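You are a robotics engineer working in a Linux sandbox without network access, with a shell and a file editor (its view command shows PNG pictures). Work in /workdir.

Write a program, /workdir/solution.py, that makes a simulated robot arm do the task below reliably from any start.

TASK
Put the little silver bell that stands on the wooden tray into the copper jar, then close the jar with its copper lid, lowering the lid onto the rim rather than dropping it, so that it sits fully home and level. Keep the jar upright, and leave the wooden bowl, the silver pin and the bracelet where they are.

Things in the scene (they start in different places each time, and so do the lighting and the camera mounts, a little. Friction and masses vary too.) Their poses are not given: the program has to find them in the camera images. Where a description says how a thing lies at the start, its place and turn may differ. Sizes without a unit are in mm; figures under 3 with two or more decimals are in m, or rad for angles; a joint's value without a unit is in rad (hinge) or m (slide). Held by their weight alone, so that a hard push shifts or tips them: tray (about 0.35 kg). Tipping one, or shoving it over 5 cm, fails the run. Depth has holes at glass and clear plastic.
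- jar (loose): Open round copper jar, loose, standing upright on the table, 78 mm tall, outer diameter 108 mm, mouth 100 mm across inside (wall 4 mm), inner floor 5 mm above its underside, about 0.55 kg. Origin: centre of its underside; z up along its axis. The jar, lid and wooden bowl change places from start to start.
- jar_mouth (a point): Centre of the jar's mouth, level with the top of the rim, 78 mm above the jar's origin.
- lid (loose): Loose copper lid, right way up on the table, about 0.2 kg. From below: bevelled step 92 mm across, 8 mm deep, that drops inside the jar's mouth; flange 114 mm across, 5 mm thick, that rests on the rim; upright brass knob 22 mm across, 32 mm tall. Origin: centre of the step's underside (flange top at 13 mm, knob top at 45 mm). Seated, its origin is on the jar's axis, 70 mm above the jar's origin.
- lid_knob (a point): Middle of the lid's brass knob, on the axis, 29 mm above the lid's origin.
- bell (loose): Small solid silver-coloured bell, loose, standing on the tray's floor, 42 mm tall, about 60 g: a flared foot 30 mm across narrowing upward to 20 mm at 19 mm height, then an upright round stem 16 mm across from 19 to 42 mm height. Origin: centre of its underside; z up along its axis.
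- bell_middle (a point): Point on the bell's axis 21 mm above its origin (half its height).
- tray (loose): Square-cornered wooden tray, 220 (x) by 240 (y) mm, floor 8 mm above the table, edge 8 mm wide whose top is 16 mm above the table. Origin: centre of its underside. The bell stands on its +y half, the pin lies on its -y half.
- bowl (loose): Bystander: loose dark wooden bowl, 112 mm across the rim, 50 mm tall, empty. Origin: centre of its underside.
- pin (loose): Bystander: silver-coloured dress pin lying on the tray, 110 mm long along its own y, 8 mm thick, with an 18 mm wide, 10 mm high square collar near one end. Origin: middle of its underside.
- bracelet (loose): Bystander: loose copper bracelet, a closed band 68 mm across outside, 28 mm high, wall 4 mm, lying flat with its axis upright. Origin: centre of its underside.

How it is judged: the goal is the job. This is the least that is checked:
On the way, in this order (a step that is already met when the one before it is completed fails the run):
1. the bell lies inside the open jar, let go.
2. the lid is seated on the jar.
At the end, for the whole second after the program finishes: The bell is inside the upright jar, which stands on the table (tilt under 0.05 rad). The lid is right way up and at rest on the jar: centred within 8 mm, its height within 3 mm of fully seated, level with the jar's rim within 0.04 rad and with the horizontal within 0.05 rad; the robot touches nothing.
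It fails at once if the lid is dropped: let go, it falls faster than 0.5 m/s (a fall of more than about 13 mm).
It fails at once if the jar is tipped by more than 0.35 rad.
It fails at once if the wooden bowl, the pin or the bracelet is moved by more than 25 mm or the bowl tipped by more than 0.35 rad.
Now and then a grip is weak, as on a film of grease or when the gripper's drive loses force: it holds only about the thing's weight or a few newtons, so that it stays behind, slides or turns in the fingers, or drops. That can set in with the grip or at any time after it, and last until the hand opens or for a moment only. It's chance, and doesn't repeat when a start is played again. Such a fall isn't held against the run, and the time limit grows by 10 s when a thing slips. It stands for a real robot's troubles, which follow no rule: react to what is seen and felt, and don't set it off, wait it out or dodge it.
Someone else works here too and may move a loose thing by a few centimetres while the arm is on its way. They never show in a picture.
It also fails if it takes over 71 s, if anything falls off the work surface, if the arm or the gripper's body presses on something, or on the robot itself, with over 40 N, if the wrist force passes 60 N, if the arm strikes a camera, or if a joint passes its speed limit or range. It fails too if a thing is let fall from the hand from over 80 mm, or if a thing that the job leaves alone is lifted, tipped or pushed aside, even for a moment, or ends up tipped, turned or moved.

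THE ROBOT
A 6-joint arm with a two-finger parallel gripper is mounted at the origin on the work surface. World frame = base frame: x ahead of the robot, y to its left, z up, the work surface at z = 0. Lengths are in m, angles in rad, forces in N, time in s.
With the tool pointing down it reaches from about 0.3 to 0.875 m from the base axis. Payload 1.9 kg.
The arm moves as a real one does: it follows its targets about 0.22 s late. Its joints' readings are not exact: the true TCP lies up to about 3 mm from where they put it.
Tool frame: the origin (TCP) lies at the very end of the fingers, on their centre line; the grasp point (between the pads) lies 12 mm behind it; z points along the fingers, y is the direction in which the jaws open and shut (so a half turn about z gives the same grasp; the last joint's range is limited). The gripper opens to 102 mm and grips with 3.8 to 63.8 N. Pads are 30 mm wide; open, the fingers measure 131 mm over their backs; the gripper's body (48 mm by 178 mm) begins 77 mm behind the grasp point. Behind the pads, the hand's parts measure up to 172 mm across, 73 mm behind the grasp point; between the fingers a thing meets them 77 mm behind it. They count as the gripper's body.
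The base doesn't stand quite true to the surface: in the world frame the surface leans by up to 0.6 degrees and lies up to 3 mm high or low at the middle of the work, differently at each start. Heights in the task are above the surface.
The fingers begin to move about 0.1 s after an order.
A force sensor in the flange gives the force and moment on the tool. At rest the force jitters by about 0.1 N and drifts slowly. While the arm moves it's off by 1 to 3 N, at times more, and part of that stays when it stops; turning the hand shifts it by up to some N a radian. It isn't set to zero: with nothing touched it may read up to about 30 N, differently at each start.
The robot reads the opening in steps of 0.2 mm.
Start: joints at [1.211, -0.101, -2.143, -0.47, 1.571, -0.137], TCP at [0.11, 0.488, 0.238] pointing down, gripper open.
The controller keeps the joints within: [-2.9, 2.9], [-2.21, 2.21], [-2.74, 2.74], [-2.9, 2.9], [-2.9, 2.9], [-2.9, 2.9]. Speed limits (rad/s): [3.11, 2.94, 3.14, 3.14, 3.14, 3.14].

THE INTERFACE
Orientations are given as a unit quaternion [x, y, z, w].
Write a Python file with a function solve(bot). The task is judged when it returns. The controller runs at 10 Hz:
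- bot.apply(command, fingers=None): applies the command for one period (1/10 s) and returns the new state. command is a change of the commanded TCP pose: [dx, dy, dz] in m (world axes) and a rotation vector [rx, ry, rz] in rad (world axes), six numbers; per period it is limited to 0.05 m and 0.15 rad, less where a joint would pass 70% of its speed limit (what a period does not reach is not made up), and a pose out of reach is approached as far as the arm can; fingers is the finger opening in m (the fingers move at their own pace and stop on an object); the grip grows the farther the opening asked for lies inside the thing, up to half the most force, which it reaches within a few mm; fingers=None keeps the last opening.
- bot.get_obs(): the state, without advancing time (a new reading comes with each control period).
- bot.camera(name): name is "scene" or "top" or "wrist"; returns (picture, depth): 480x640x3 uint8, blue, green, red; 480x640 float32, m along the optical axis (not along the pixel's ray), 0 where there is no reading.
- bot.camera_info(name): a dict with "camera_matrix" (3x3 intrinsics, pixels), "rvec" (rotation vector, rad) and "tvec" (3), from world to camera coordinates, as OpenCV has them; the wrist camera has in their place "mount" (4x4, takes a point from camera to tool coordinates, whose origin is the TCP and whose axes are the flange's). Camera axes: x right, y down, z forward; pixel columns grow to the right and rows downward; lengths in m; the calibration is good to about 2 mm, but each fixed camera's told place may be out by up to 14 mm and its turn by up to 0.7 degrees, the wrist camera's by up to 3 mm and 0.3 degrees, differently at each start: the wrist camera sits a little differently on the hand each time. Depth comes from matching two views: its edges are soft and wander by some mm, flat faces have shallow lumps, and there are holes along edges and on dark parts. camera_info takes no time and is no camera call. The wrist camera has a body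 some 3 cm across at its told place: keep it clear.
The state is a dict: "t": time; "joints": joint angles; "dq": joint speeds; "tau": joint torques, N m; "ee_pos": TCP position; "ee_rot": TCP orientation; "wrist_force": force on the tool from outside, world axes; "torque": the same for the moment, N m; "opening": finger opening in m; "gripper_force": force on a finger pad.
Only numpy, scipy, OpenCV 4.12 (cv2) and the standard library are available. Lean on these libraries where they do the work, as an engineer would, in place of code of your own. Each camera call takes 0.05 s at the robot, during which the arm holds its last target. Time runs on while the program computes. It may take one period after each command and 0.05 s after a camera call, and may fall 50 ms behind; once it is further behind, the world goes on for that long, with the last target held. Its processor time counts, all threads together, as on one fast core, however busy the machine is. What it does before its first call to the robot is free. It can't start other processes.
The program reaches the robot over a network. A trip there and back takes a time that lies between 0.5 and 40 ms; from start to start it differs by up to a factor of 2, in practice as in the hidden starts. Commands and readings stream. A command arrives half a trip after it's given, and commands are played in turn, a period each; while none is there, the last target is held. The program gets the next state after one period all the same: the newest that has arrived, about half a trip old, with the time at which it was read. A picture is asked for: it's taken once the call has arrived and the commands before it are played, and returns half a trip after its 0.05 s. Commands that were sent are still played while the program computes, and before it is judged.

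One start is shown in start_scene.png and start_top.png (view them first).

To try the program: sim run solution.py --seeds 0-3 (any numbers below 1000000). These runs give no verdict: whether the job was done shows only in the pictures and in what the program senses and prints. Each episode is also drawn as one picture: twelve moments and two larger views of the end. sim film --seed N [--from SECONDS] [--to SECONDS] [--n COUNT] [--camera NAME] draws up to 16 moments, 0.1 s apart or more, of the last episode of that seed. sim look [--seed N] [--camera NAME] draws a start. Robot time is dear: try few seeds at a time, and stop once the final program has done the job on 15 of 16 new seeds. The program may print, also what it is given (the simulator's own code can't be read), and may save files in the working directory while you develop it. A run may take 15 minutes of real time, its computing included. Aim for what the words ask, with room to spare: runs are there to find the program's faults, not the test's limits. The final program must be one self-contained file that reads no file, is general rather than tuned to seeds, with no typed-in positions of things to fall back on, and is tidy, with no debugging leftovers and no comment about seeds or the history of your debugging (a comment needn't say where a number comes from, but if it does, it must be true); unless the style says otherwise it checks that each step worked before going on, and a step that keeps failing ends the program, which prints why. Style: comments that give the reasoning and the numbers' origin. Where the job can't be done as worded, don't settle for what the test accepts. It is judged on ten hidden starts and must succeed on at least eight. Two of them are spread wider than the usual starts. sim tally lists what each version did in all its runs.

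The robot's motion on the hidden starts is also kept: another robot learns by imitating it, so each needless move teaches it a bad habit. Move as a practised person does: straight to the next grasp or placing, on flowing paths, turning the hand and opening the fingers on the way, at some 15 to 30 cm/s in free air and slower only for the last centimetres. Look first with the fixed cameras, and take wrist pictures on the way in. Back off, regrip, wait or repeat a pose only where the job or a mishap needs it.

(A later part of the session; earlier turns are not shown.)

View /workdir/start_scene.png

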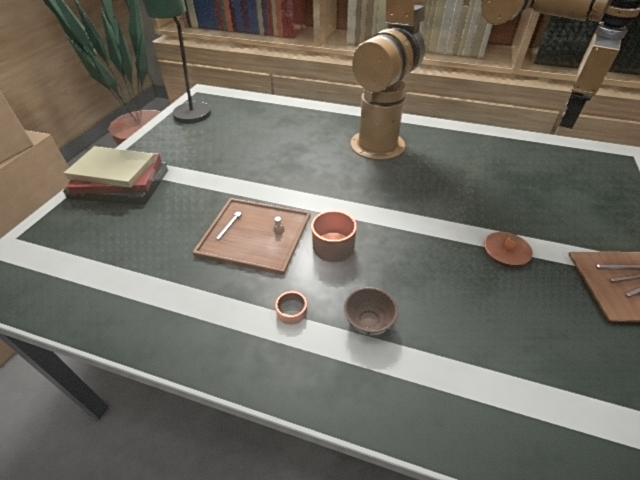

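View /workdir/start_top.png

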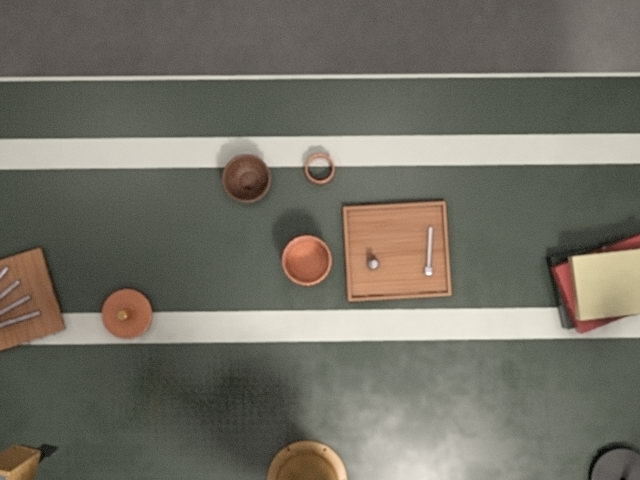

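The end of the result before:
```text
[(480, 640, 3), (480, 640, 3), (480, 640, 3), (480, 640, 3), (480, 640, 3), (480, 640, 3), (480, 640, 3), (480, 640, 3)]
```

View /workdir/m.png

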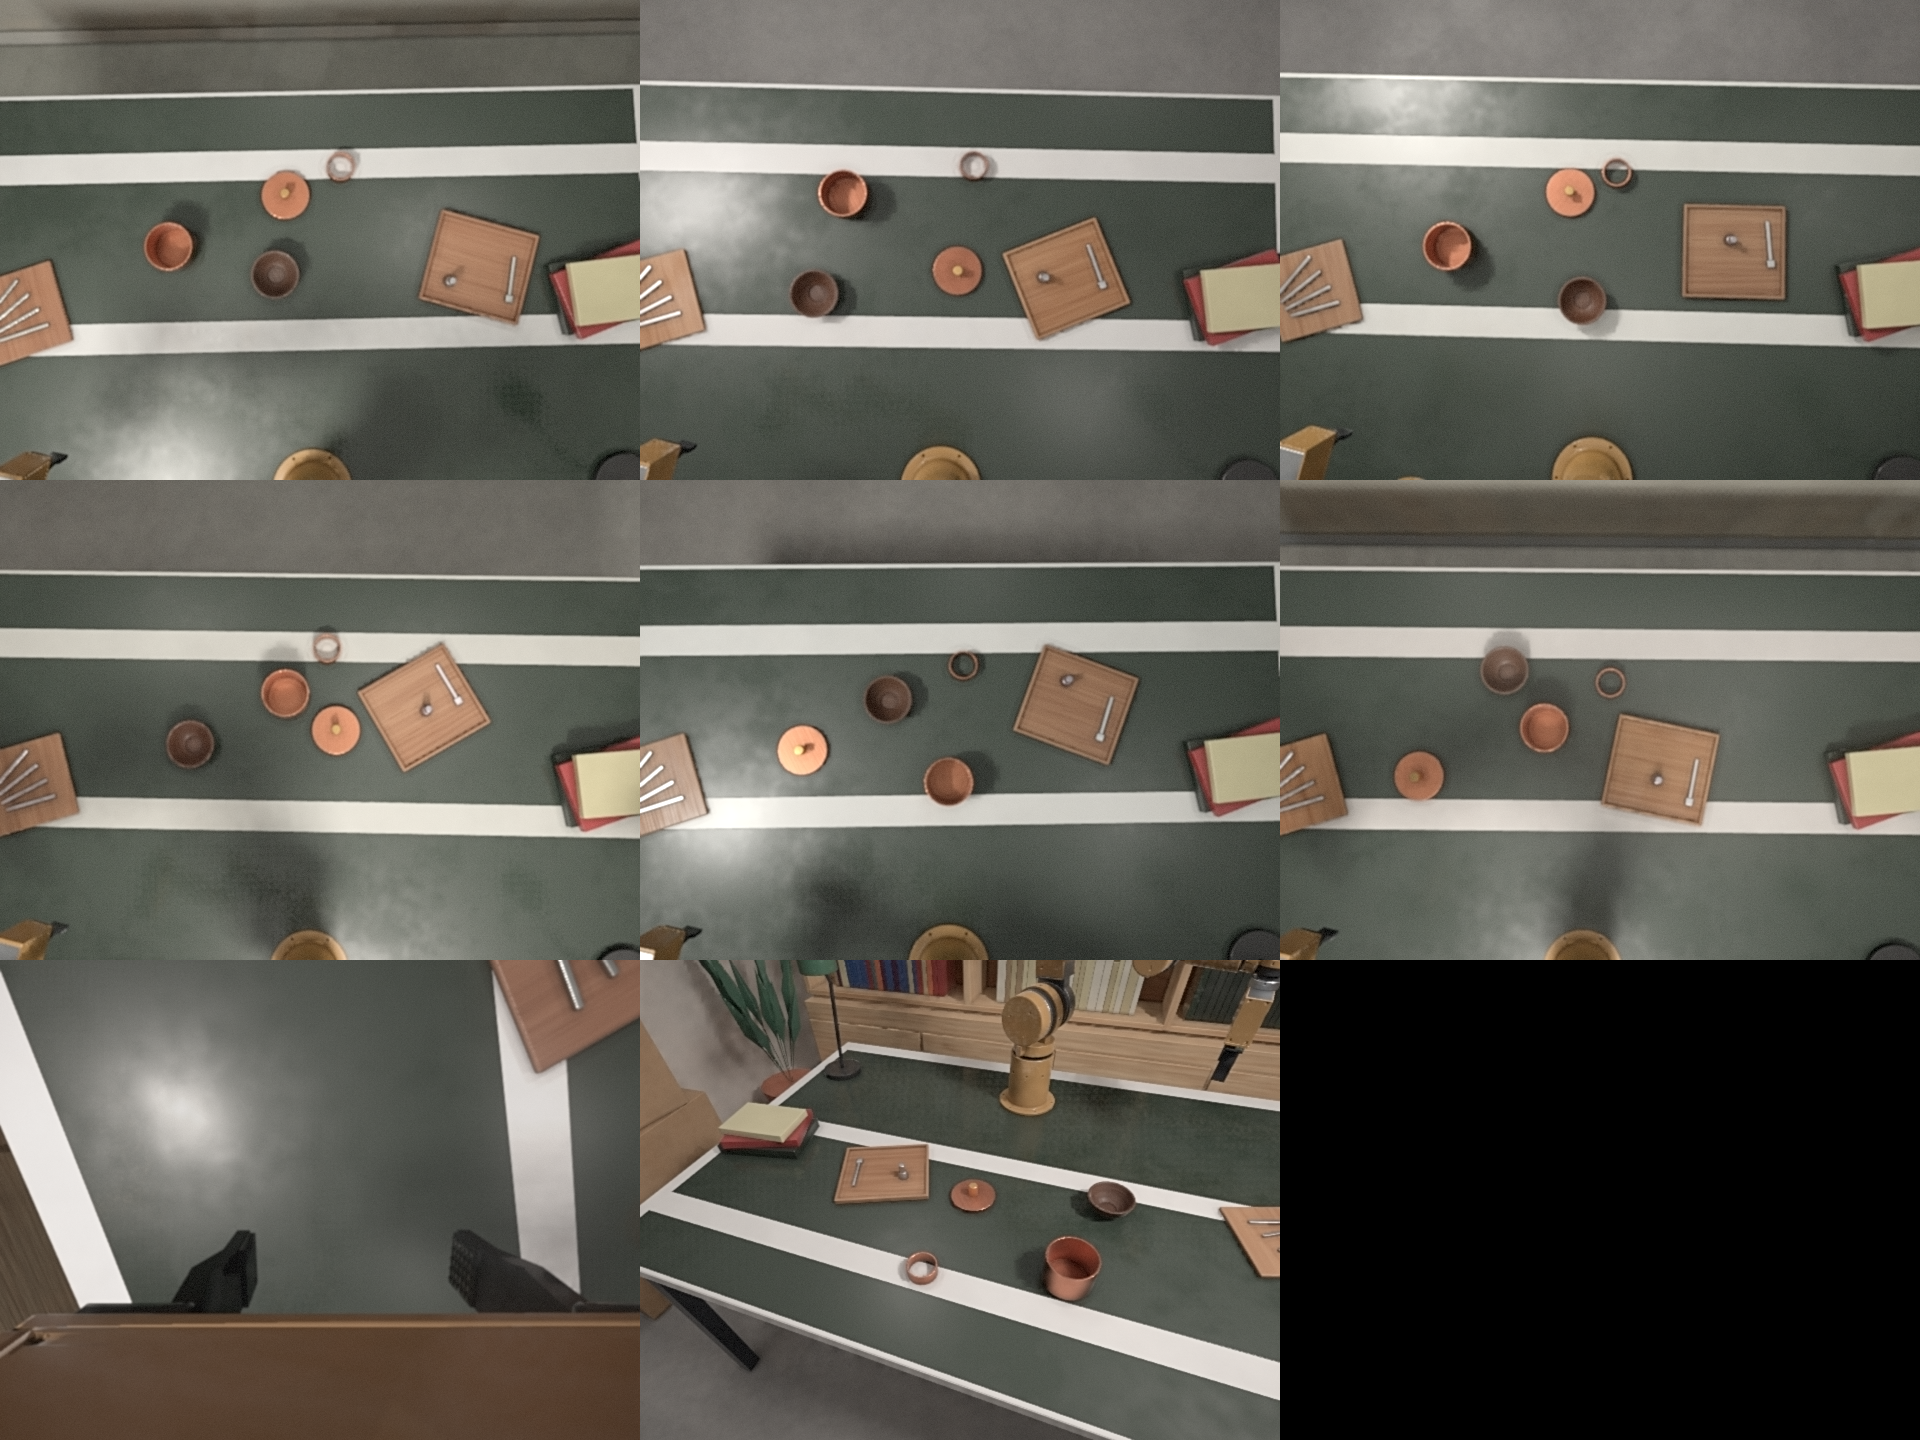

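```bash
cd /workdir; mkdir -p data; cat > probe.py <<'E'
import numpy as np, pickle, os
def solve(bot):
    d={'obs':bot.get_obs()}
    for c in ('top','scene','wrist'):
        d[c]=bot.camera(c); d[c+'_i']=bot.camera_info(c)
    n=len([f for f in os.listdir('/workdir/data') if f.startswith('s')])
    pickle.dump(d,open(f'/workdir/data/s{n}.pkl','wb'))
    if n==0:
        print(d['obs']); [print(d[c+'_i']) for c in ('top','scene','wrist')]
    print(n,bot.get_obs()['t'])
E
sim run probe.py --seeds 0; ls data
```

```text
seed 0: ran (1.45 s)
  peaks (forces smoothed over 0.04 s; joint_speed as a share of its limit): {'wrist_N': 0.03, 'joint_speed': 0.0}
  printed:
    {'t': 0.0, 'joints': array([ 1.21099775, -0.10089671, -2.14340996, -0.46979852,  1.57079899,
           -0.13700574]), 'dq': array([ 4.25324096e-04, -1.39425214e-04, -3.08382021e-04, -4.34578271e-04,
           -9.15717469e-05,  1.42140429e-05]), 'tau': array([ 4.10909078e-02, -1.57607466e+01,  1.92615715e+01, -4.53576265e+00,
           -6.22725857e-03,  1.85322326e-02]), 'ee_pos': array([0.11028553, 0.48716642, 0.23769975]), 'ee_rot': array([ 7.81330012e-01,  6.24117370e-01, -8.24874966e-04,  4.89539893e-04]), 'wrist_force': array([ 2.89487134,  4.99343885, -8.32761691]), 'torque': array([ 0.13157304, -0.17161813, -0.0559525 ]), 'gripper_force': 0.0, 'opening': 0.101881}
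    {'camera_matrix': array([[538.61607577,   0.        , 318.57557337],
           [  0.        , 538.61607577, 237.61708365],
           [  0.        ,   0.        ,   1.        ]]), 'rvec': array([ 2.17189455, -2.20070955,  0.0673659 ]), 'tvec': array([-0.02470576,  0.5875104 ,  1.23910211])}
    {'camera_matrix': array([[385.4994155 ,   0.        , 320.19844174],
           [  0.        , 385.4994155 , 240.40642003],
           [  0.        ,   0.        ,   1.        ]]), 'rvec': array([ 1.48733944,  2.08840767, -0.8184212 ]), 'tvec': array([ 0.19570764, -0.32725396,  1.31746927])}
    {'camera_matrix': array([[342.02088471,   0.        , 314.69830386],
           [  0.        , 342.02088471, 246.32014505],
           [  0.        ,   0.        ,   1.        ]]), 'mount': array([[ 2.99307566e-04, -9.72233904e-01, -2.34010998e-01,
             6.62977746e-02],
           [ 9.99999921e-01,  3.52611343e-04, -1.85944937e-04,
            -2.27740641e-02],
           [ 2.63296905e-04, -2.34010924e-01,  9.72233932e-01,
            -1.70789674e-01],
           [ 0.00000000e+00,  0.00000000e+00,  0.00000000e+00,
             1.00000000e+00]])}
    0 0.15
1 run
s0.pkl
```

```bash
cd /workdir; ls data; sim run probe.py --seeds 1-5 | grep -v peaks; ls data; cat > viz.py <<'E'
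import numpy as np,cv2,pickle
def cloud(depth,info):
    K=info['camera_matrix'];R=cv2.Rodrigues(info['rvec'])[0]
    v,u=np.mgrid[:480,:640]
    P=np.dstack([(u-K[0,2])/K[0,0]*depth,(v-K[1,2])/K[1,1]*depth,depth])
    return (P-info['tvec'])@R, -R.T@info['tvec']
def col(z,ok,lo=-.01,hi=.09):
    im=cv2.applyColorMap(np.clip((z-lo)/(hi-lo)*255,0,255).astype(np.uint8),cv2.COLORMAP_TURBO);im[~ok]=0;return im
if __name__=='__main__':
  rows=[]
  for n in (0,2,4):
    d=pickle.load(open(f'data/s{n}.pkl','rb'));r=[]
    for c in('top','scene'):
        P,o=cloud(d[c][1],d[c+'_i']);print(o)
        r.append(cv2.resize(col(P[...,2],d[c][1]>0)[120:370,80:560],None,fx=2,fy=2,interpolation=0))
    rows.append(np.hstack(r))
  cv2.imwrite('m.png',np.vstack(rows))
E
python3 viz.py
```

View /workdir/m.png

```text
s0.pkl
seed 1: ran (1.46 s)
  printed:
    3 0.1583
seed 2: ran (1.46 s)
  printed:
    1 0.1583
seed 3: ran (1.45 s)
  printed:
    2 0.15
seed 4: ran (1.45 s)
  printed:
    4 0.15
seed 5: ran (1.45 s)
  printed:
    5 0.15
5 run
s0.pkl
s1.pkl
s2.pkl
s3.pkl
s4.pkl
s5.pkl
[ 0.50490237 -0.036651    1.27470906]
[1.15162292 0.16836646 0.72563028]
[ 0.49493293 -0.0228727   1.29720956]
[1.16308199 0.16934627 0.70578324]
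[ 0.48754978 -0.02795436  1.29020986]
[1.17094382 0.19527912 0.7072684 ]
```

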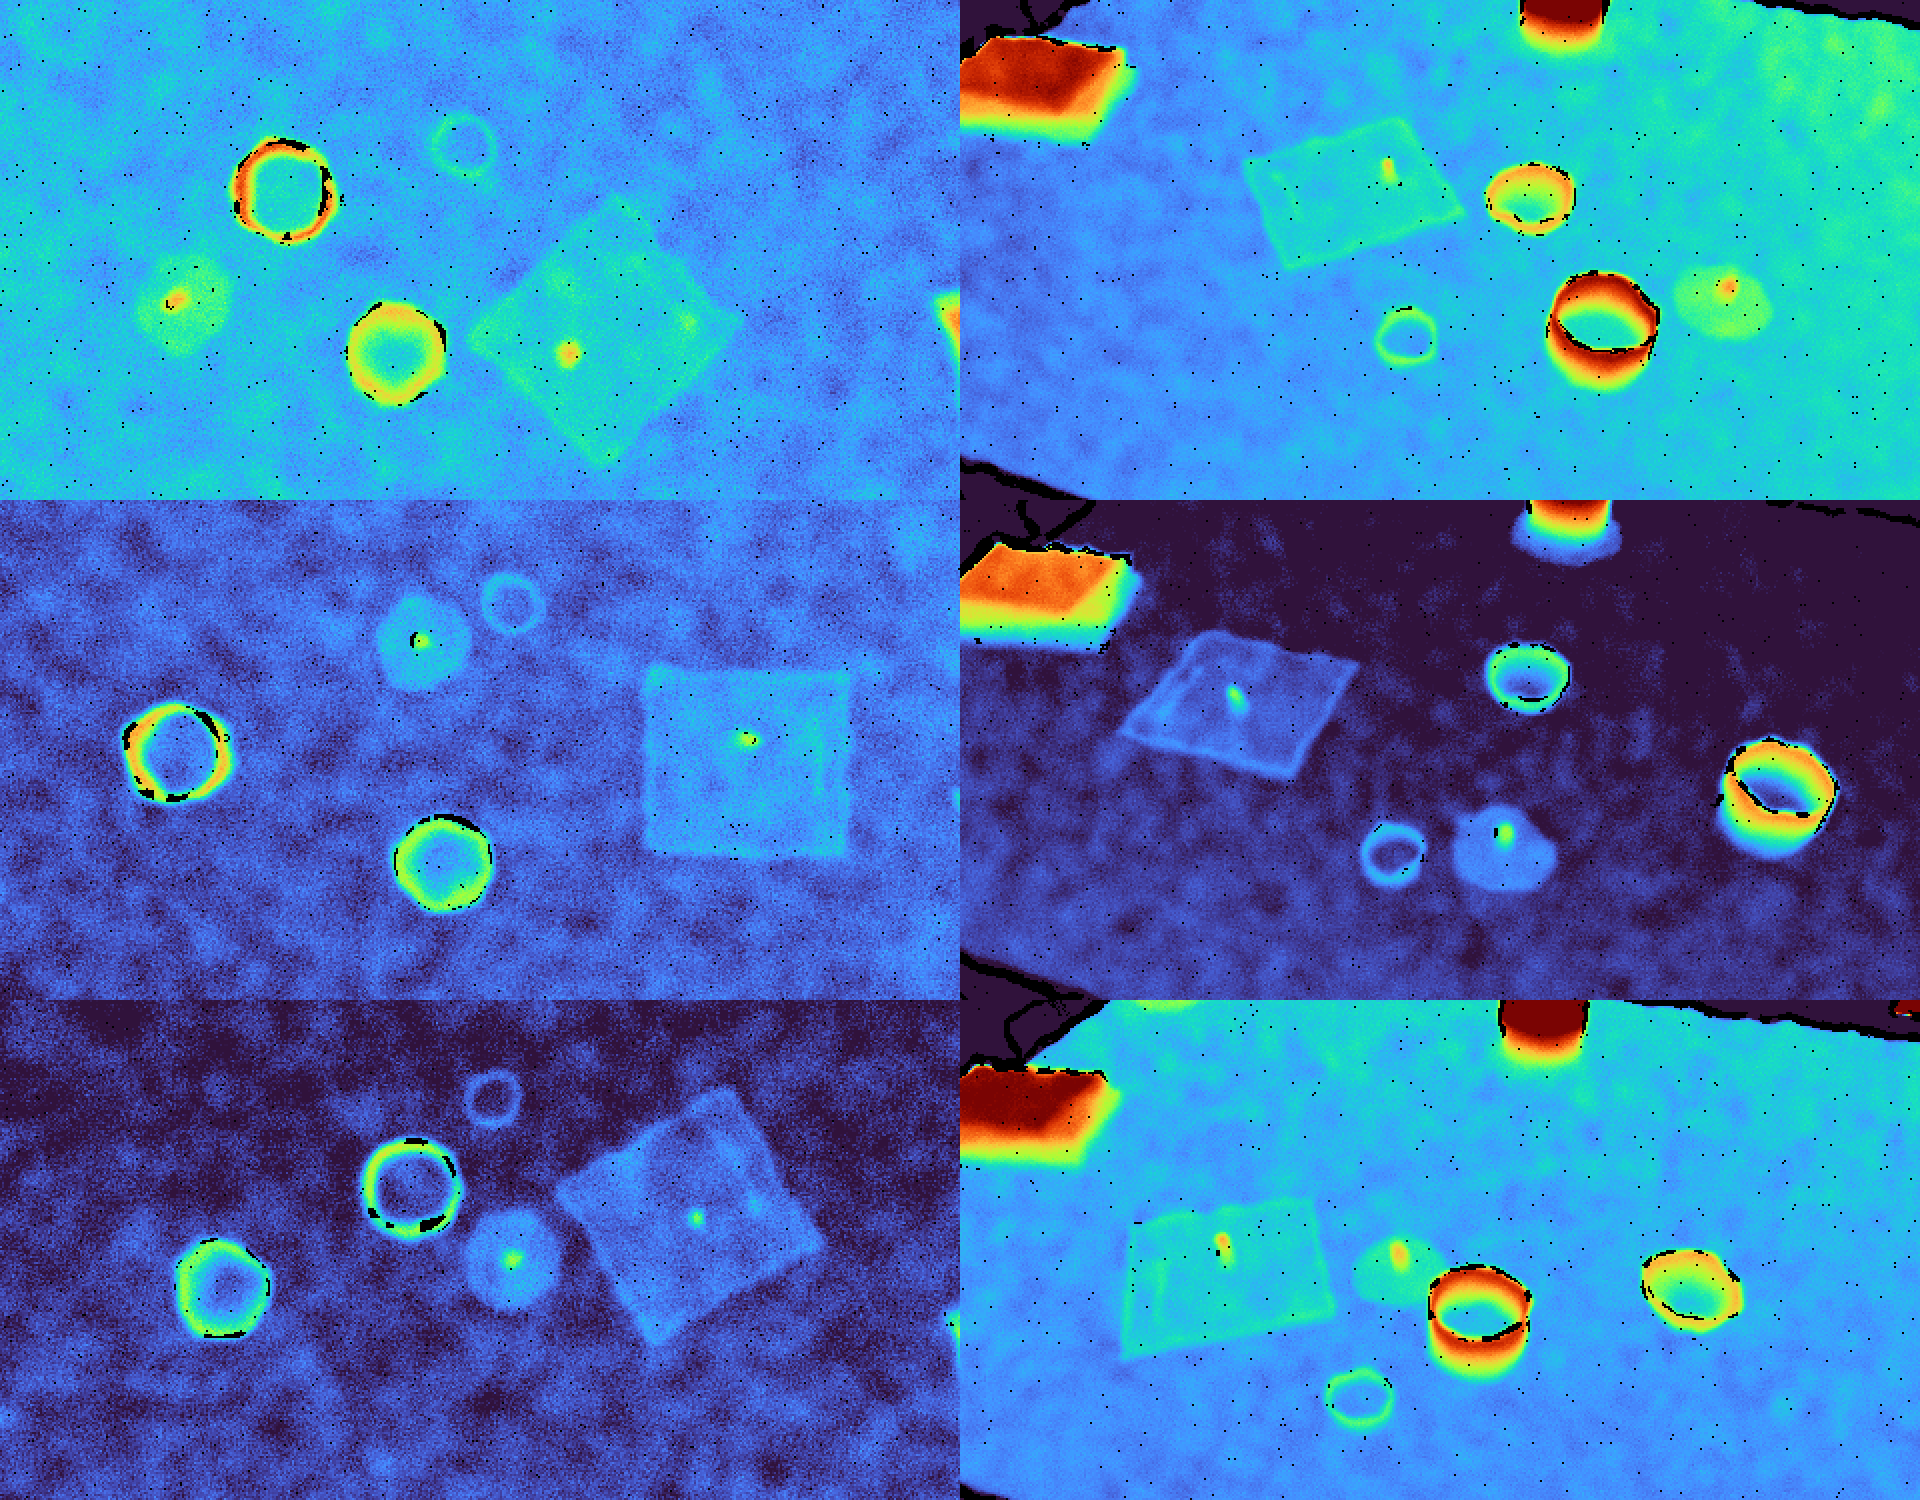

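```bash
cd /workdir; python3 -c "
from viz import *
d=pickle.load(open('data/s0.pkl','rb'));P,o=cloud(d['top'][1],d['top_i'])
for u,v in((568,353),(285,190),(178,300)): print(P[120+v//2,80+u//2])
" > pos.txt; cat pos.txt
cat > probe2.py <<'E'
import numpy as np, pickle, time
from scipy.spatial.transform import Rotation as Ro
def solve(bot):
    G=[np.array(l.strip('[] \n').split(),float) for l in open('/workdir/pos.txt')]
    L=[];S=[];p=bot.get_obs()['ee_pos'].copy();yaw=[1.348]
    def pic(c):
        a=bot.get_obs();im=bot.camera(c);L.append((c,a,im,bot.get_obs(),bot.camera_info(c)))
    def go(g,y,n,f,every=0):
        p0=p.copy();y0=yaw[0]
        for i in range(1,n+1):
            s=i/n;s=s*s*(3-2*s);q=p0+(g-p0)*s;yy=y0+(y-y0)*s
            o=bot.apply(np.r_[q-p,0,0,yy-yaw[0]],f);p[:]=q;yaw[0]=yy;S.append((q.copy(),yy,o))
            if every and i%every==0: pic('wrist')
    def stay(f):
        go(p.copy(),yaw[0],7,f);pic('wrist');pic('scene')
    b,j,l=G
    go(np.r_[b[:2],.14],0,32,.045);stay(.045)
    go(np.r_[b[:2],.08],0,6,.045);stay(.045)
    go(np.r_[b[:2],.14],0,6,.016)
    go(np.r_[j[:2],.14],0,16,.016,2);stay(.016);pic('wrist');pic('scene');pic('top')
    go(np.r_[l[:2],.14],1.3,14,.03,2);stay(.03)
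    go(np.r_[l[:2],.07],1.3,7,.03,2);stay(.03)
    pickle.dump((L,S),open('/workdir/data/hover.pkl','wb'))
E
sim run probe2.py --seeds 0
cat > a.py <<'E'
from viz import *
from scipy.spatial.transform import Rotation as Ro
np.set_printoptions(precision=4,suppress=True,linewidth=200)
L,S=pickle.load(open('data/hover.pkl','rb'))
for q,y,o in S[::1][20:90]: print(round(o['t'],3),q,o['ee_pos'],o['wrist_force'].round(1),o['opening'])
T=[]
for i,(c,a,im,b,info) in enumerate(L):
    print(i,c,a['t'],b['t'],a['ee_pos'],b['ee_pos'])
    if c=='wrist' and i+1<len(L) and L[i+1][0]=='scene':
        M=np.eye(4);M[:3,:3]=Ro.from_quat(b['ee_rot']).as_matrix();M[:3,3]=b['ee_pos'];M=np.linalg.inv(M@info['mount'])
        P,_=cloud(im[1],dict(camera_matrix=info['camera_matrix'],rvec=cv2.Rodrigues(M[:3,:3])[0],tvec=M[:3,3]))
        T.append(np.vstack([im[0][:380],col(P[...,2],im[1]>0)[:380]]))
cv2.imwrite('m.png',np.vstack([np.hstack(T[:3]),np.hstack(T[3:6])]))
E
python3 a.py
```

View /workdir/m.png

```text
[ 0.45174236 -0.1329763   0.05735988]
[0.64348513 0.19358713 0.01728069]
[0.51586152 0.30702866 0.05444831]
seed 0: ran (14.48 s)
  peaks (forces smoothed over 0.04 s; joint_speed as a share of its limit): {'wrist_N': 0.74, 'joint_speed': 0.32}
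seed 0 drawn, picture: /workdir/pics/film_7_0.png
1 run
2.1 [0.3584 0.0365 0.1667] [0.3284 0.0968 0.1781] [ 6.   2.5 -8.1] 0.045084
2.2 [0.3725 0.0109 0.1627] [0.3428 0.0691 0.1732] [ 5.2  2.5 -8.6] 0.045084
2.3 [ 0.3859 -0.0134  0.1588] [0.3571 0.0424 0.169 ] [ 6.5  3.1 -8.1] 0.045084
2.4 [ 0.3984 -0.0361  0.1553] [0.3708 0.0167 0.165 ] [ 6.9  2.  -9.2] 0.045084
2.5 [ 0.4099 -0.0569  0.152 ] [ 0.3837 -0.0077  0.161 ] [ 6.7  1.3 -8.8] 0.045084
2.6 [ 0.4202 -0.0757  0.149 ] [ 0.3959 -0.0306  0.1574] [ 6.8  0.5 -8.8] 0.045084
2.7 [ 0.4293 -0.0923  0.1464] [ 0.4071 -0.0517  0.1539] [ 7.1  1.4 -9.5] 0.045084
2.8 [ 0.4371 -0.1063  0.1442] [ 0.4173 -0.0708  0.1508] [ 7.9  0.2 -9.3] 0.045084
2.9 [ 0.4433 -0.1176  0.1424] [ 0.4263 -0.0876  0.148 ] [ 8.  -0.2 -8.3] 0.045084
3.0 [ 0.4479 -0.126   0.1411] [ 0.434  -0.102   0.1456] [ 7.1 -1.1 -8.6] 0.045084
3.1 [ 0.4508 -0.1312  0.1403] [ 0.4402 -0.1137  0.1437] [ 7.7  0.6 -8.3] 0.045084
3.2 [ 0.4517 -0.133   0.14  ] [ 0.4452 -0.1224  0.1424] [ 6.9 -0.6 -8.5] 0.045084
3.3 [ 0.4517 -0.133   0.14  ] [ 0.4486 -0.1277  0.1415] [ 7.1 -0.2 -8.9] 0.045084
3.4 [ 0.4517 -0.133   0.14  ] [ 0.4504 -0.1303  0.1412] [ 6.7 -0.2 -8.3] 0.045084
3.5 [ 0.4517 -0.133   0.14  ] [ 0.4513 -0.1313  0.1412] [ 6.7  0.6 -8.4] 0.045084
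3.6 [ 0.4517 -0.133   0.14  ] [ 0.4517 -0.1318  0.1413] [ 6.3  0.4 -8.7] 0.045084
3.7 [ 0.4517 -0.133   0.14  ] [ 0.4519 -0.1321  0.1411] [ 6.6  0.3 -8.7] 0.045084
3.8 [ 0.4517 -0.133   0.14  ] [ 0.4519 -0.1322  0.141 ] [ 6.7  0.1 -8.9] 0.045084
3.9 [ 0.4517 -0.133   0.14  ] [ 0.4519 -0.1324  0.1409] [ 6.8 -0.3 -8.9] 0.045084
4.1 [ 0.4517 -0.133   0.1356] [ 0.452  -0.1325  0.1408] [ 6.5 -0.  -8.6] 0.045084
4.2 [ 0.4517 -0.133   0.1244] [ 0.453  -0.133   0.1404] [ 7.   0.3 -7.7] 0.045084
4.3 [ 0.4517 -0.133   0.11  ] [ 0.4535 -0.1332  0.1355] [ 7.6 -0.3 -7.9] 0.045084
4.4 [ 0.4517 -0.133   0.0956] [ 0.4532 -0.1331  0.1251] [ 6.5 -0.  -8. ] 0.045084
4.5 [ 0.4517 -0.133   0.0844] [ 0.4529 -0.1329  0.112 ] [ 7.5 -0.5 -8.2] 0.045084
4.6 [ 0.4517 -0.133   0.08  ] [ 0.4523 -0.1327  0.0986] [ 7.6  0.1 -8.5] 0.045084
4.7 [ 0.4517 -0.133   0.08  ] [ 0.4515 -0.1323  0.088 ] [ 7.  -0.1 -8.3] 0.045084
4.8 [ 0.4517 -0.133   0.08  ] [ 0.4512 -0.1322  0.0827] [ 7.1 -0.1 -9.3] 0.045084
4.9 [ 0.4517 -0.133   0.08  ] [ 0.4519 -0.1325  0.082 ] [ 7.3 -0.1 -8.7] 0.045084
5.0 [ 0.4517 -0.133   0.08  ] [ 0.4524 -0.1327  0.0822] [ 6.8 -0.1 -8.5] 0.045084
5.1 [ 0.4517 -0.133   0.08  ] [ 0.4524 -0.1327  0.082 ] [ 6.9 -0.3 -8.8] 0.045084
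5.2 [ 0.4517 -0.133   0.08  ] [ 0.4522 -0.1326  0.0815] [ 6.5 -0.5 -8.8] 0.045084
5.3 [ 0.4517 -0.133   0.08  ] [ 0.4521 -0.1326  0.0812] [ 7.2 -0.2 -8.7] 0.045084
5.5 [ 0.4517 -0.133   0.0844] [ 0.452  -0.1326  0.0809] [ 6.8 -0.5 -8.8] 0.045084
5.6 [ 0.4517 -0.133   0.0956] [ 0.4513 -0.1323  0.0814] [ 6.7 -0.6 -8.9] 0.026520000000000002
5.7 [ 0.4517 -0.133   0.11  ] [ 0.4503 -0.1319  0.0856] [ 7.  -0.4 -9.8] 0.017238
5.8 [ 0.4517 -0.133   0.1244] [ 0.451  -0.1322  0.0961] [ 7.2  0.  -9.4] 0.016133
5.9 [ 0.4517 -0.133   0.1356] [ 0.4517 -0.1325  0.1094] [ 7.  -1.4 -8.2] 0.015912
6.0 [ 0.4517 -0.133   0.14  ] [ 0.4524 -0.1328  0.1228] [ 8.2  0.6 -8.3] 0.015912
6.1 [ 0.4539 -0.1293  0.14  ] [ 0.4528 -0.133   0.1333] [ 7.3  0.8 -8.3] 0.015912
6.2 [ 0.46   -0.1189  0.14  ] [ 0.4533 -0.1323  0.1385] [ 7.5 -0.8 -8.1] 0.015912
6.358 [ 0.4694 -0.1028  0.14  ] [ 0.4573 -0.1238  0.1398] [ 7.2 -0.9 -8.6] 0.015912
6.458 [ 0.4817 -0.082   0.14  ] [ 0.4623 -0.1151  0.1401] [ 6.4 -1.2 -8.8] 0.015912
6.608 [ 0.4962 -0.0572  0.14  ] [ 0.4748 -0.0941  0.1403] [ 6.9 -0.5 -9. ] 0.015912
6.708 [ 0.5124 -0.0296  0.14  ] [ 0.4842 -0.0782  0.1404] [ 7.4 -0.8 -8.3] 0.015912
6.858 [ 0.5297 -0.0002  0.14  ] [ 0.5026 -0.0475  0.1404] [ 7.2 -0.3 -7.8] 0.015912
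6.958 [0.5476 0.0303 0.14  ] [ 0.5147 -0.0267  0.1404] [ 6.1 -1.4 -8.6] 0.015912
7.108 [0.5655 0.0608 0.14  ] [0.5363 0.0096 0.1404] [ 6.8  0.5 -8.2] 0.015912
7.208 [0.5828 0.0903 0.14  ] [0.5493 0.0324 0.1402] [ 6.4 -0.7 -8.7] 0.015912
7.358 [0.599  0.1178 0.14  ] [0.5713 0.0697 0.1403] [ 7.6  0.1 -8.2] 0.015912
7.458 [0.6135 0.1426 0.14  ] [0.5837 0.0916 0.1399] [ 6.7  0.2 -8.4] 0.015912
7.608 [0.6258 0.1635 0.14  ] [0.6032 0.125  0.1399] [ 7.2  0.2 -8.9] 0.015912
7.708 [0.6352 0.1796 0.14  ] [0.6132 0.1432 0.1394] [ 6.8  0.2 -9.1] 0.015912
7.858 [0.6413 0.1899 0.14  ] [0.6275 0.1678 0.1394] [ 8.2 -0.1 -7.7] 0.015912
7.958 [0.6435 0.1936 0.14  ] [0.6336 0.1792 0.139 ] [ 6.6 -0.3 -8.5] 0.015912
8.108 [0.6435 0.1936 0.14  ] [0.6402 0.1898 0.1395] [ 7.8  0.1 -8.6] 0.015912
8.208 [0.6435 0.1936 0.14  ] [0.642  0.1922 0.1401] [ 6.8 -0.2 -8. ] 0.015912
8.308 [0.6435 0.1936 0.14  ] [0.643  0.1929 0.1408] [ 6.6 -0.6 -8. ] 0.015912
8.408 [0.6435 0.1936 0.14  ] [0.6435 0.1932 0.1411] [ 6.5 -0.8 -8.1] 0.015912
8.508 [0.6435 0.1936 0.14  ] [0.6436 0.1935 0.141 ] [ 6.9 -0.3 -8.4] 0.015912
8.608 [0.6435 0.1936 0.14  ] [0.6436 0.1937 0.1409] [ 6.8 -0.8 -8.2] 0.015912
8.708 [0.6435 0.1936 0.14  ] [0.6436 0.1938 0.1408] [ 7.  -0.8 -8.3] 0.015912
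9.067 [0.6416 0.1952 0.14  ] [0.6436 0.194  0.1408] [ 6.8 -0.9 -8.5] 0.015912
9.167 [0.6364 0.1999 0.14  ] [0.6433 0.1946 0.1407] [ 7.5 -0.6 -8.2] 0.027404
9.317 [0.6284 0.207  0.14  ] [0.6389 0.1979 0.1399] [ 7.6 -0.  -8.7] 0.029835
9.417 [0.6182 0.2161 0.14  ] [0.6347 0.2018 0.1402] [ 7.6 -0.7 -8.6] 0.030056
9.567 [0.6063 0.2267 0.14  ] [0.6245 0.2111 0.1404] [ 7.3  0.5 -8.2] 0.030056
9.667 [0.5933 0.2382 0.14  ] [0.6168 0.218  0.1405] [ 7.2 -0.2 -7.6] 0.030056
9.817 [0.5797 0.2503 0.14  ] [0.602  0.2313 0.1405] [ 7.4  2.3 -8.7] 0.030056
9.917 [0.5661 0.2624 0.14  ] [0.5924 0.24   0.1407] [ 6.9  2.5 -8.5] 0.030056
10.075 [0.5531 0.274  0.14  ] [0.5749 0.2555 0.1407] [ 5.7  4.2 -8.7] 0.030056
0 wrist 3.9 3.95 [ 0.4519 -0.1324  0.1409] [ 0.4519 -0.1324  0.1409]
1 scene 3.95 4.0 [ 0.4519 -0.1324  0.1409] [ 0.4519 -0.1324  0.1408]
2 wrist 5.3 5.35 [ 0.4521 -0.1326  0.0812] [ 0.452  -0.1326  0.0811]
3 scene 5.35 5.4 [ 0.452  -0.1326  0.0811] [ 0.452  -0.1326  0.081 ]
4 wrist 6.2 6.2583 [ 0.4533 -0.1323  0.1385] [ 0.4543 -0.13    0.1394]
5 wrist 6.4583 6.5083 [ 0.4623 -0.1151  0.1401] [ 0.4662 -0.1088  0.1404]
6 wrist 6.7083 6.7583 [ 0.4842 -0.0782  0.1404] [ 0.4903 -0.0685  0.1406]
7 wrist 6.9583 7.0083 [ 0.5147 -0.0267  0.1404] [ 0.5221 -0.0148  0.1407]
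8 wrist 7.2083 7.2583 [0.5493 0.0324 0.1402] [0.5571 0.0449 0.1405]
9 wrist 7.4583 7.5083 [0.5837 0.0916 0.1399] [0.5907 0.1031 0.1402]
10 wrist 7.7083 7.7583 [0.6132 0.1432 0.1394] [0.6186 0.152  0.1396]
11 wrist 7.9583 8.0083 [0.6336 0.1792 0.139 ] [0.6363 0.1838 0.1391]
12 wrist 8.7083 8.7667 [0.6436 0.1938 0.1408] [0.6436 0.1939 0.1408]
13 scene 8.7667 8.8167 [0.6436 0.1939 0.1408] [0.6436 0.1939 0.1408]
14 wrist 8.8167 8.8667 [0.6436 0.1939 0.1408] [0.6436 0.194  0.1408]
15 scene 8.8667 8.9167 [0.6436 0.194  0.1408] [0.6437 0.194  0.1408]
16 top 8.9167 8.9667 [0.6437 0.194  0.1408] [0.6437 0.194  0.1408]
17 wrist 9.1667 9.2167 [0.6433 0.1946 0.1407] [0.6422 0.1954 0.1402]
18 wrist 9.4167 9.4667 [0.6347 0.2018 0.1402] [0.6316 0.2046 0.1403]
19 wrist 9.6667 9.7167 [0.6168 0.218  0.1405] [0.612  0.2223 0.1404]
20 wrist 9.9167 9.975 [0.5924 0.24   0.1407] [0.5858 0.2458 0.1405]
21 wrist 10.175 10.225 [0.5654 0.2641 0.1408] [0.5601 0.2687 0.1407]
22 wrist 10.425 10.475 [0.5413 0.2855 0.1408] [0.537  0.2892 0.1408]
23 wrist 10.675 10.725 [0.5237 0.301  0.1408] [0.5215 0.3029 0.1408]
24 wrist 11.425 11.475 [0.5161 0.3074 0.1407] [0.5161 0.3074 0.1407]
25 scene 11.475 11.525 [0.5161 0.3074 0.1407] [0.5161 0.3074 0.1407]
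26 wrist 11.725 11.775 [0.5165 0.3077 0.1405] [0.5168 0.3079 0.1391]
27 wrist 11.975 12.025 [0.5164 0.3077 0.1245] [0.5165 0.3077 0.1193]
28 wrist 12.225 12.275 [0.516  0.3075 0.0967] [0.5161 0.3075 0.0916]
29 wrist 13.075 13.1333 [0.5161 0.3075 0.071 ] [0.5161 0.3075 0.071 ]
30 scene 13.1333 13.1833 [0.5161 0.3075 0.071 ] [0.5161 0.3075 0.0709]
```

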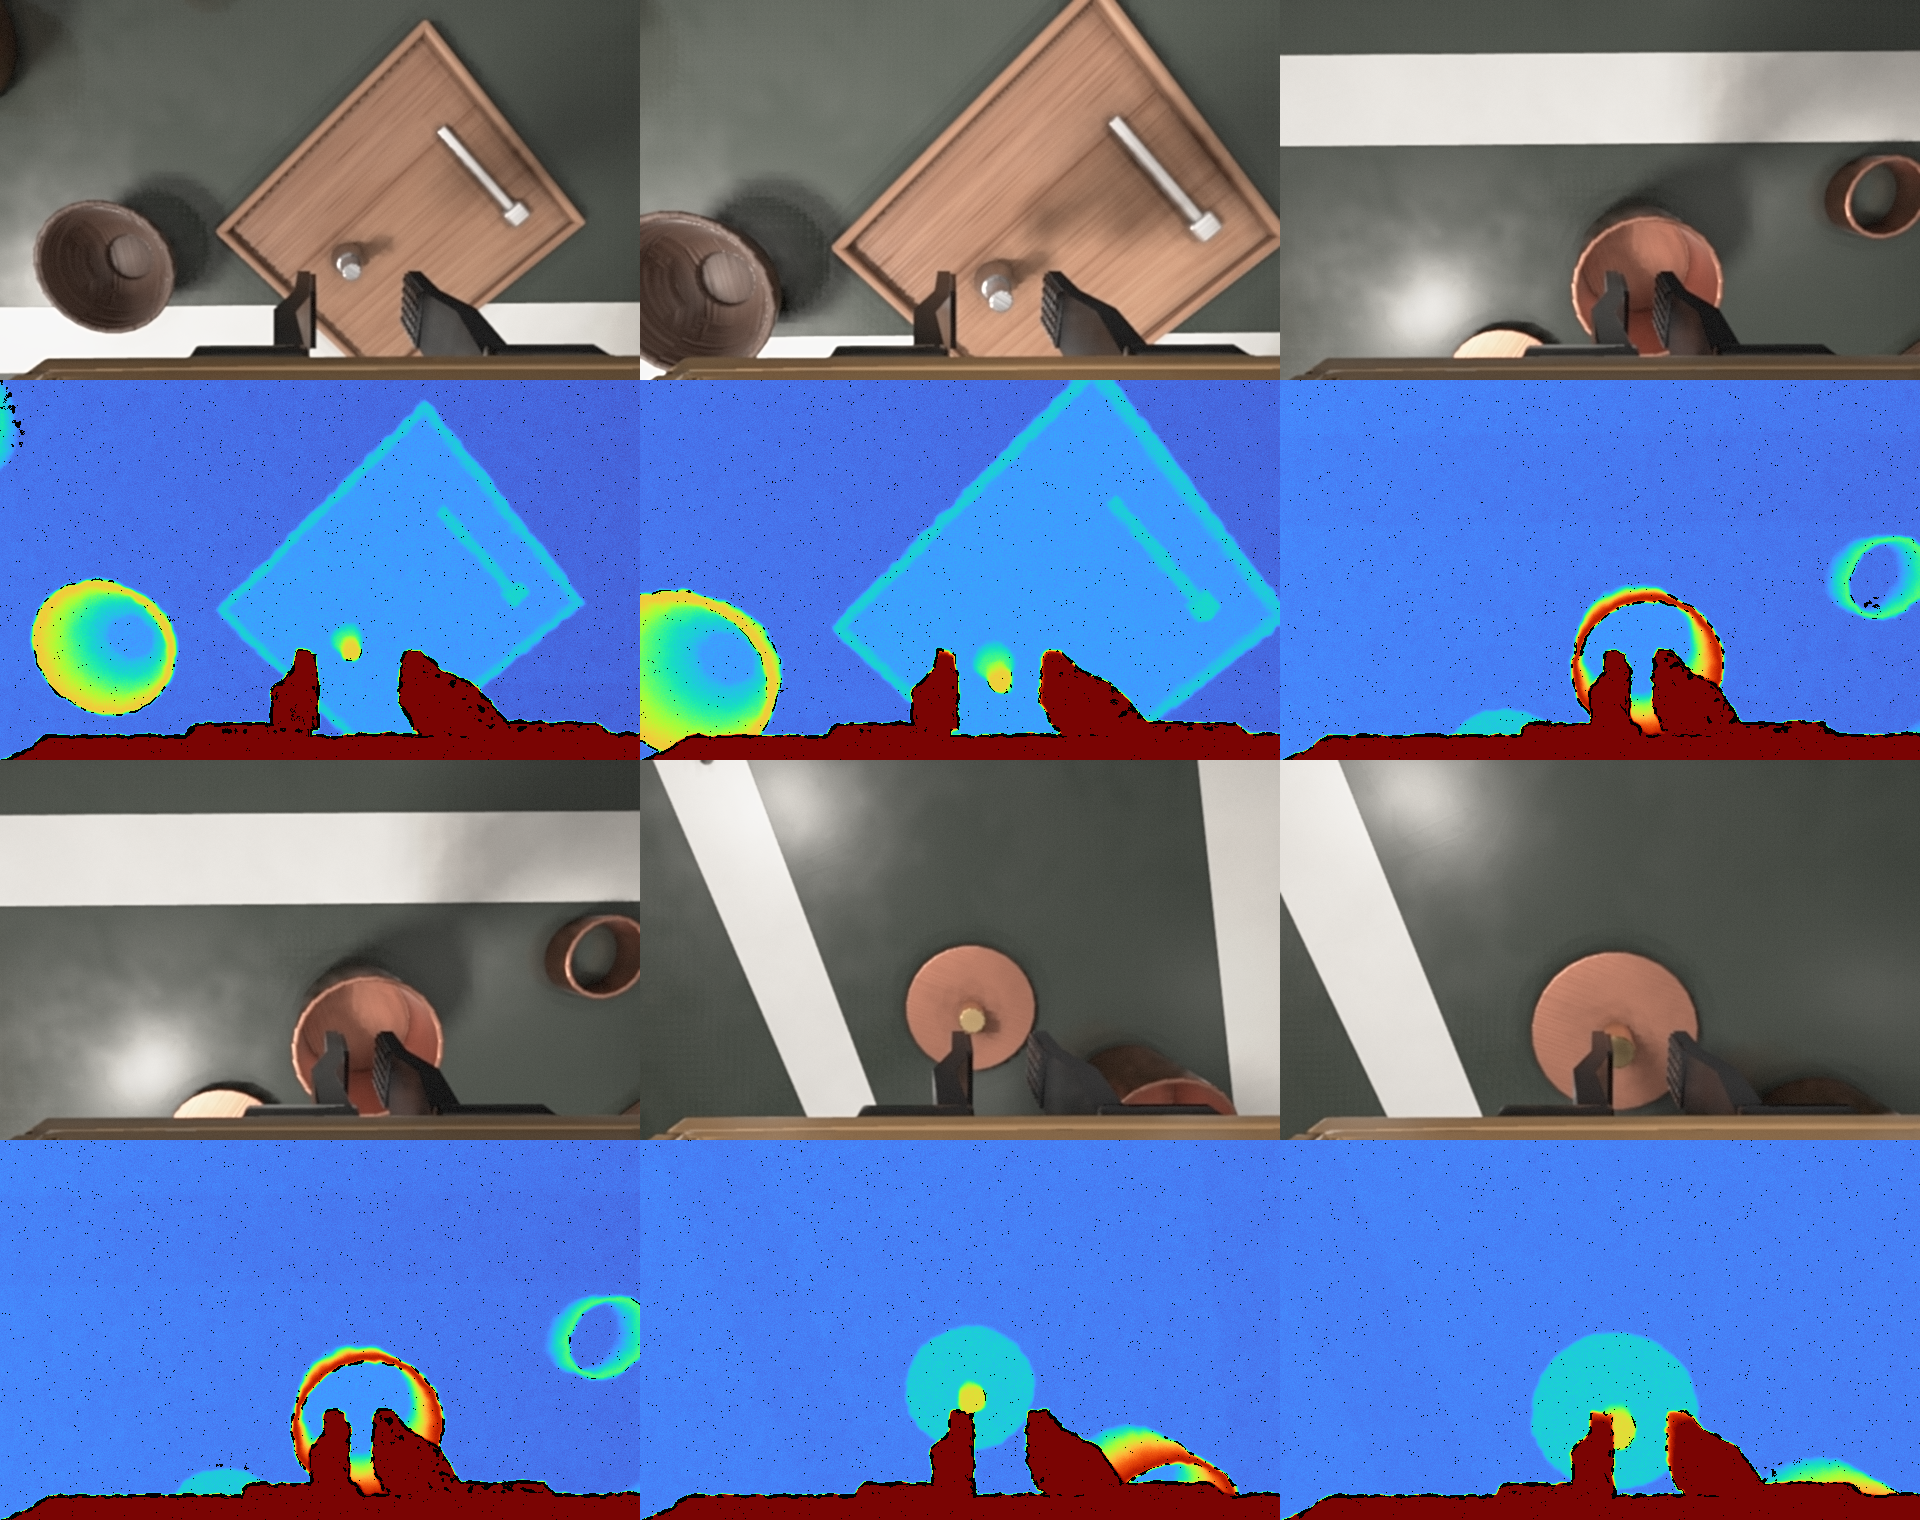

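```bash
cd /workdir; cat > a.py <<'E'
from viz import *
from scipy.spatial.transform import Rotation as Ro
from scipy.optimize import least_squares as ls
np.set_printoptions(precision=1,suppress=True,linewidth=200)
L,S=pickle.load(open('data/hover.pkl','rb'))
def W(im,b,info):
    M=np.eye(4)
    if b: M[:3,:3]=Ro.from_quat(b['ee_rot']).as_matrix();M[:3,3]=b['ee_pos']
    M=np.linalg.inv(M@info['mount'])
    return cloud(im[1],dict(camera_matrix=info['camera_matrix'],rvec=cv2.Rodrigues(M[:3,:3])[0],tvec=M[:3,3]))[0][im[1]>0]
def jar(P):
    c=np.array([.643,.193]);r=np.hypot(*(P[:,:2]-c).T);t=P[(r>.07)&(r<.1)&(P[:,2]<.03)]
    if len(t)<50: return None
    z=np.median(t[:,2]);Q=P[(r<.09)&(P[:,2]>z+.05)&(P[:,2]<z+.085)]
    if len(Q)<50: return None
    s=ls(lambda c:np.hypot(*(Q[:,:2]-c).T)-.052,c,loss='cauchy',f_scale=.002)
    return np.r_[s.x,z,np.percentile(Q[:,2],95)-z,np.median(abs(s.fun))]*1e3
def lid(P):
    c=np.array([.516,.307]);r=np.hypot(*(P[:,:2]-c).T);Q=P[(r<.04)&(P[:,2]>.037)&(P[:,2]<.055)];F=P[(r<.045)&(P[:,2]<.03)]
    return np.r_[Q.mean(0)[:2],np.median(Q[:,2]),np.median(F[:,2])]*1e3 if len(Q)>20 else None
for i,(c,a,im,b,info) in enumerate(L):
    if c=='wrist':
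        A,B=W(im,a,info),W(im,b,info);print(i,round(b['t']-a['t'],3),jar(A),jar(B),lid(A),lid(B))
    else: print(i,c,jar(cloud(im[1],info)[0][im[1]>0]))
c,a,im,b,info=L[12];P=W(im,None,info)
for z in np.arange(0,-.1,-.01):
    Q=P[(P[:,2]<z)&(P[:,2]>z-.01)];print(round(z,2),np.percentile(Q[:,1],[1,99])*1e3,np.percentile(Q[:,0],[1,99])*1e3)
print(np.abs(L[12][2][1]-L[14][2][1])[50:200].mean(), np.median(np.abs(L[13][2][1]-L[15][2][1])[200:300]))
cv2.imwrite('m.png',np.hstack([cv2.resize(L[i][2][0][40:360,200:560],None,fx=2.5,fy=2.5) for i in(13,30)]))
E
python3 a.py
```

View /workdir/m.png

```text
0 0.05 None None None None
1 scene [619.8 181.   16.6  70.    1.5]
2 0.05 None None None None
3 scene [619.5 180.8  16.4  70.5   1.7]
4 0.058 None None None None
5 0.05 None None None None
6 0.05 [597.2  81.4   4.5  76.9   4.1] [624.6 189.    4.6  77.1   0.6] None None
7 0.05 [619.2 178.8   4.6  77.3   0.9] [626.8 190.7   4.8  77.4   0.9] None None
8 0.05 [620.1 178.4   4.7  77.5   0.9] [628.  190.8   5.1  77.5   0.9] [501.2 302.1  48.3  17.8] [509.2 314.6  48.6  18.1]
9 0.05 [621.6 178.2   5.   77.3   1.1] [628.7 189.7   5.3  77.4   1.1] [502.1 301.4  48.5  18. ] [509.3 312.5  48.8  18.2]
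10 0.05 [622.7 179.    5.1  77.2   1.2] [628.  187.9   5.3  77.2   1.2] [519.1 301.9  45.7  18. ] [524.5 308.5  45.8  18.2]
11 0.05 [623.5 179.9   5.2  77.3   1.5] [626.2 184.4   5.3  77.3   1.5] None None
12 0.058 [623.6 180.4   5.2  77.2   1.2] [623.6 180.5   5.2  77.2   1.2] None None
13 scene [620.  180.6  16.1  72.3   1.8]
14 0.05 [623.7 180.5   5.2  77.2   1.3] [623.7 180.6   5.2  77.2   1.3] None None
15 scene [620.3 181.8  16.2  72.1   1.8]
16 top [635.2 183.   13.3  72.7   2.5]
17 0.05 [623.9 180.6   5.2  77.2   1.2] [622.8 181.1   4.7  77.3   1.2] None None
18 0.05 [623.5 180.7   5.2  77.1   1.3] [621.  183.2   5.2  77.1   1.3] None [527.4 307.2  40.6  17.8]
19 0.05 [623.2 180.6   5.3  77.1   1.2] [620.1 185.2   5.1  77.2   1.2] [507.1 303.8  49.2  18.1] [498.2 302.4  49.1  17.8]
20 0.058 [622.2 180.3   5.2  76.9   0.6] [619.5 188.2   5.   77.    0.6] [504.8 302.8  49.1  18.1] [494.2 302.5  49.   17.8]
21 0.05 [622.7 180.    5.3  77.    0.7] [621.8 187.9   5.   77.    0.7] [504.5 302.7  49.6  18.1] [497.5 303.4  49.5  17.8]
22 0.05 [622.8 179.3   5.3  77.1   0.7] [623.  186.8   5.2  77.1   0.7] [504.8 302.7  49.4  18.1] [499.8 304.8  49.4  17.9]
23 0.05 [623.2 179.2   5.4  77.1   0.7] [623.7 183.5   5.4  77.1   0.7] [504.7 301.8  49.6  18.1] [502.4 303.3  49.6  18. ]
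24 0.05 [623.5 179.1   5.4  77.1   0.9] [623.5 179.1   5.5  77.1   0.9] [504.9 303.1  49.6  18.1] [504.9 303.1  49.6  18.1]
25 scene [620.2 180.4  16.1  71.    1.5]
26 0.05 [623.2 179.2   5.5  77.1   0.8] [623.5 179.4   4.2  77.1   0.8] [505.  303.5  49.6  18.1] [505.4 303.7  48.2  16.7]
27 0.05 [623.2 179.2   5.5  77.2   0.8] [623.4 179.3   0.3  77.2   0.8] [505.5 304.3  49.7  18.2] [505.7 304.   44.6  12.9]
28 0.05 [623.6 180.6   5.6  78.1   0.5] [623.7 180.6   0.6  78.1   0.5] [507.9 303.   49.6  18.3] [508.1 302.9  44.9  13.2]
29 0.058 [603.7 194.3   5.8  79.5   1.7] [603.7 194.2   5.7  79.5   1.7] [509.9 302.7  49.8  18.4] [509.8 302.7  49.7  18.3]
30 scene [619.6 181.5  16.   71.    1.5]
0.0 [-135.2   93.2] [-37.2  13.4]
-0.01 [-69.3  33.6] [-28.6  13.3]
-0.02 [-24.   30.8] [-21.   13.2]
-0.03 [-33.2  28.1] [-16.4  13. ]
-0.04 [-35.6  26.6] [-9.9 13.3]
-0.05 [-76.2  56.7] [-5.8 13.3]
-0.06 [-114.7   50. ] [-0.7 13.4]
-0.07 [-112.4   66.7] [ 3.9 14.8]
-0.08 [-97.1  51.6] [11.1 17.6]
-0.09 [-90.3  52.9] [16.9 22.2]
0.0031588408 0.0020745993
```

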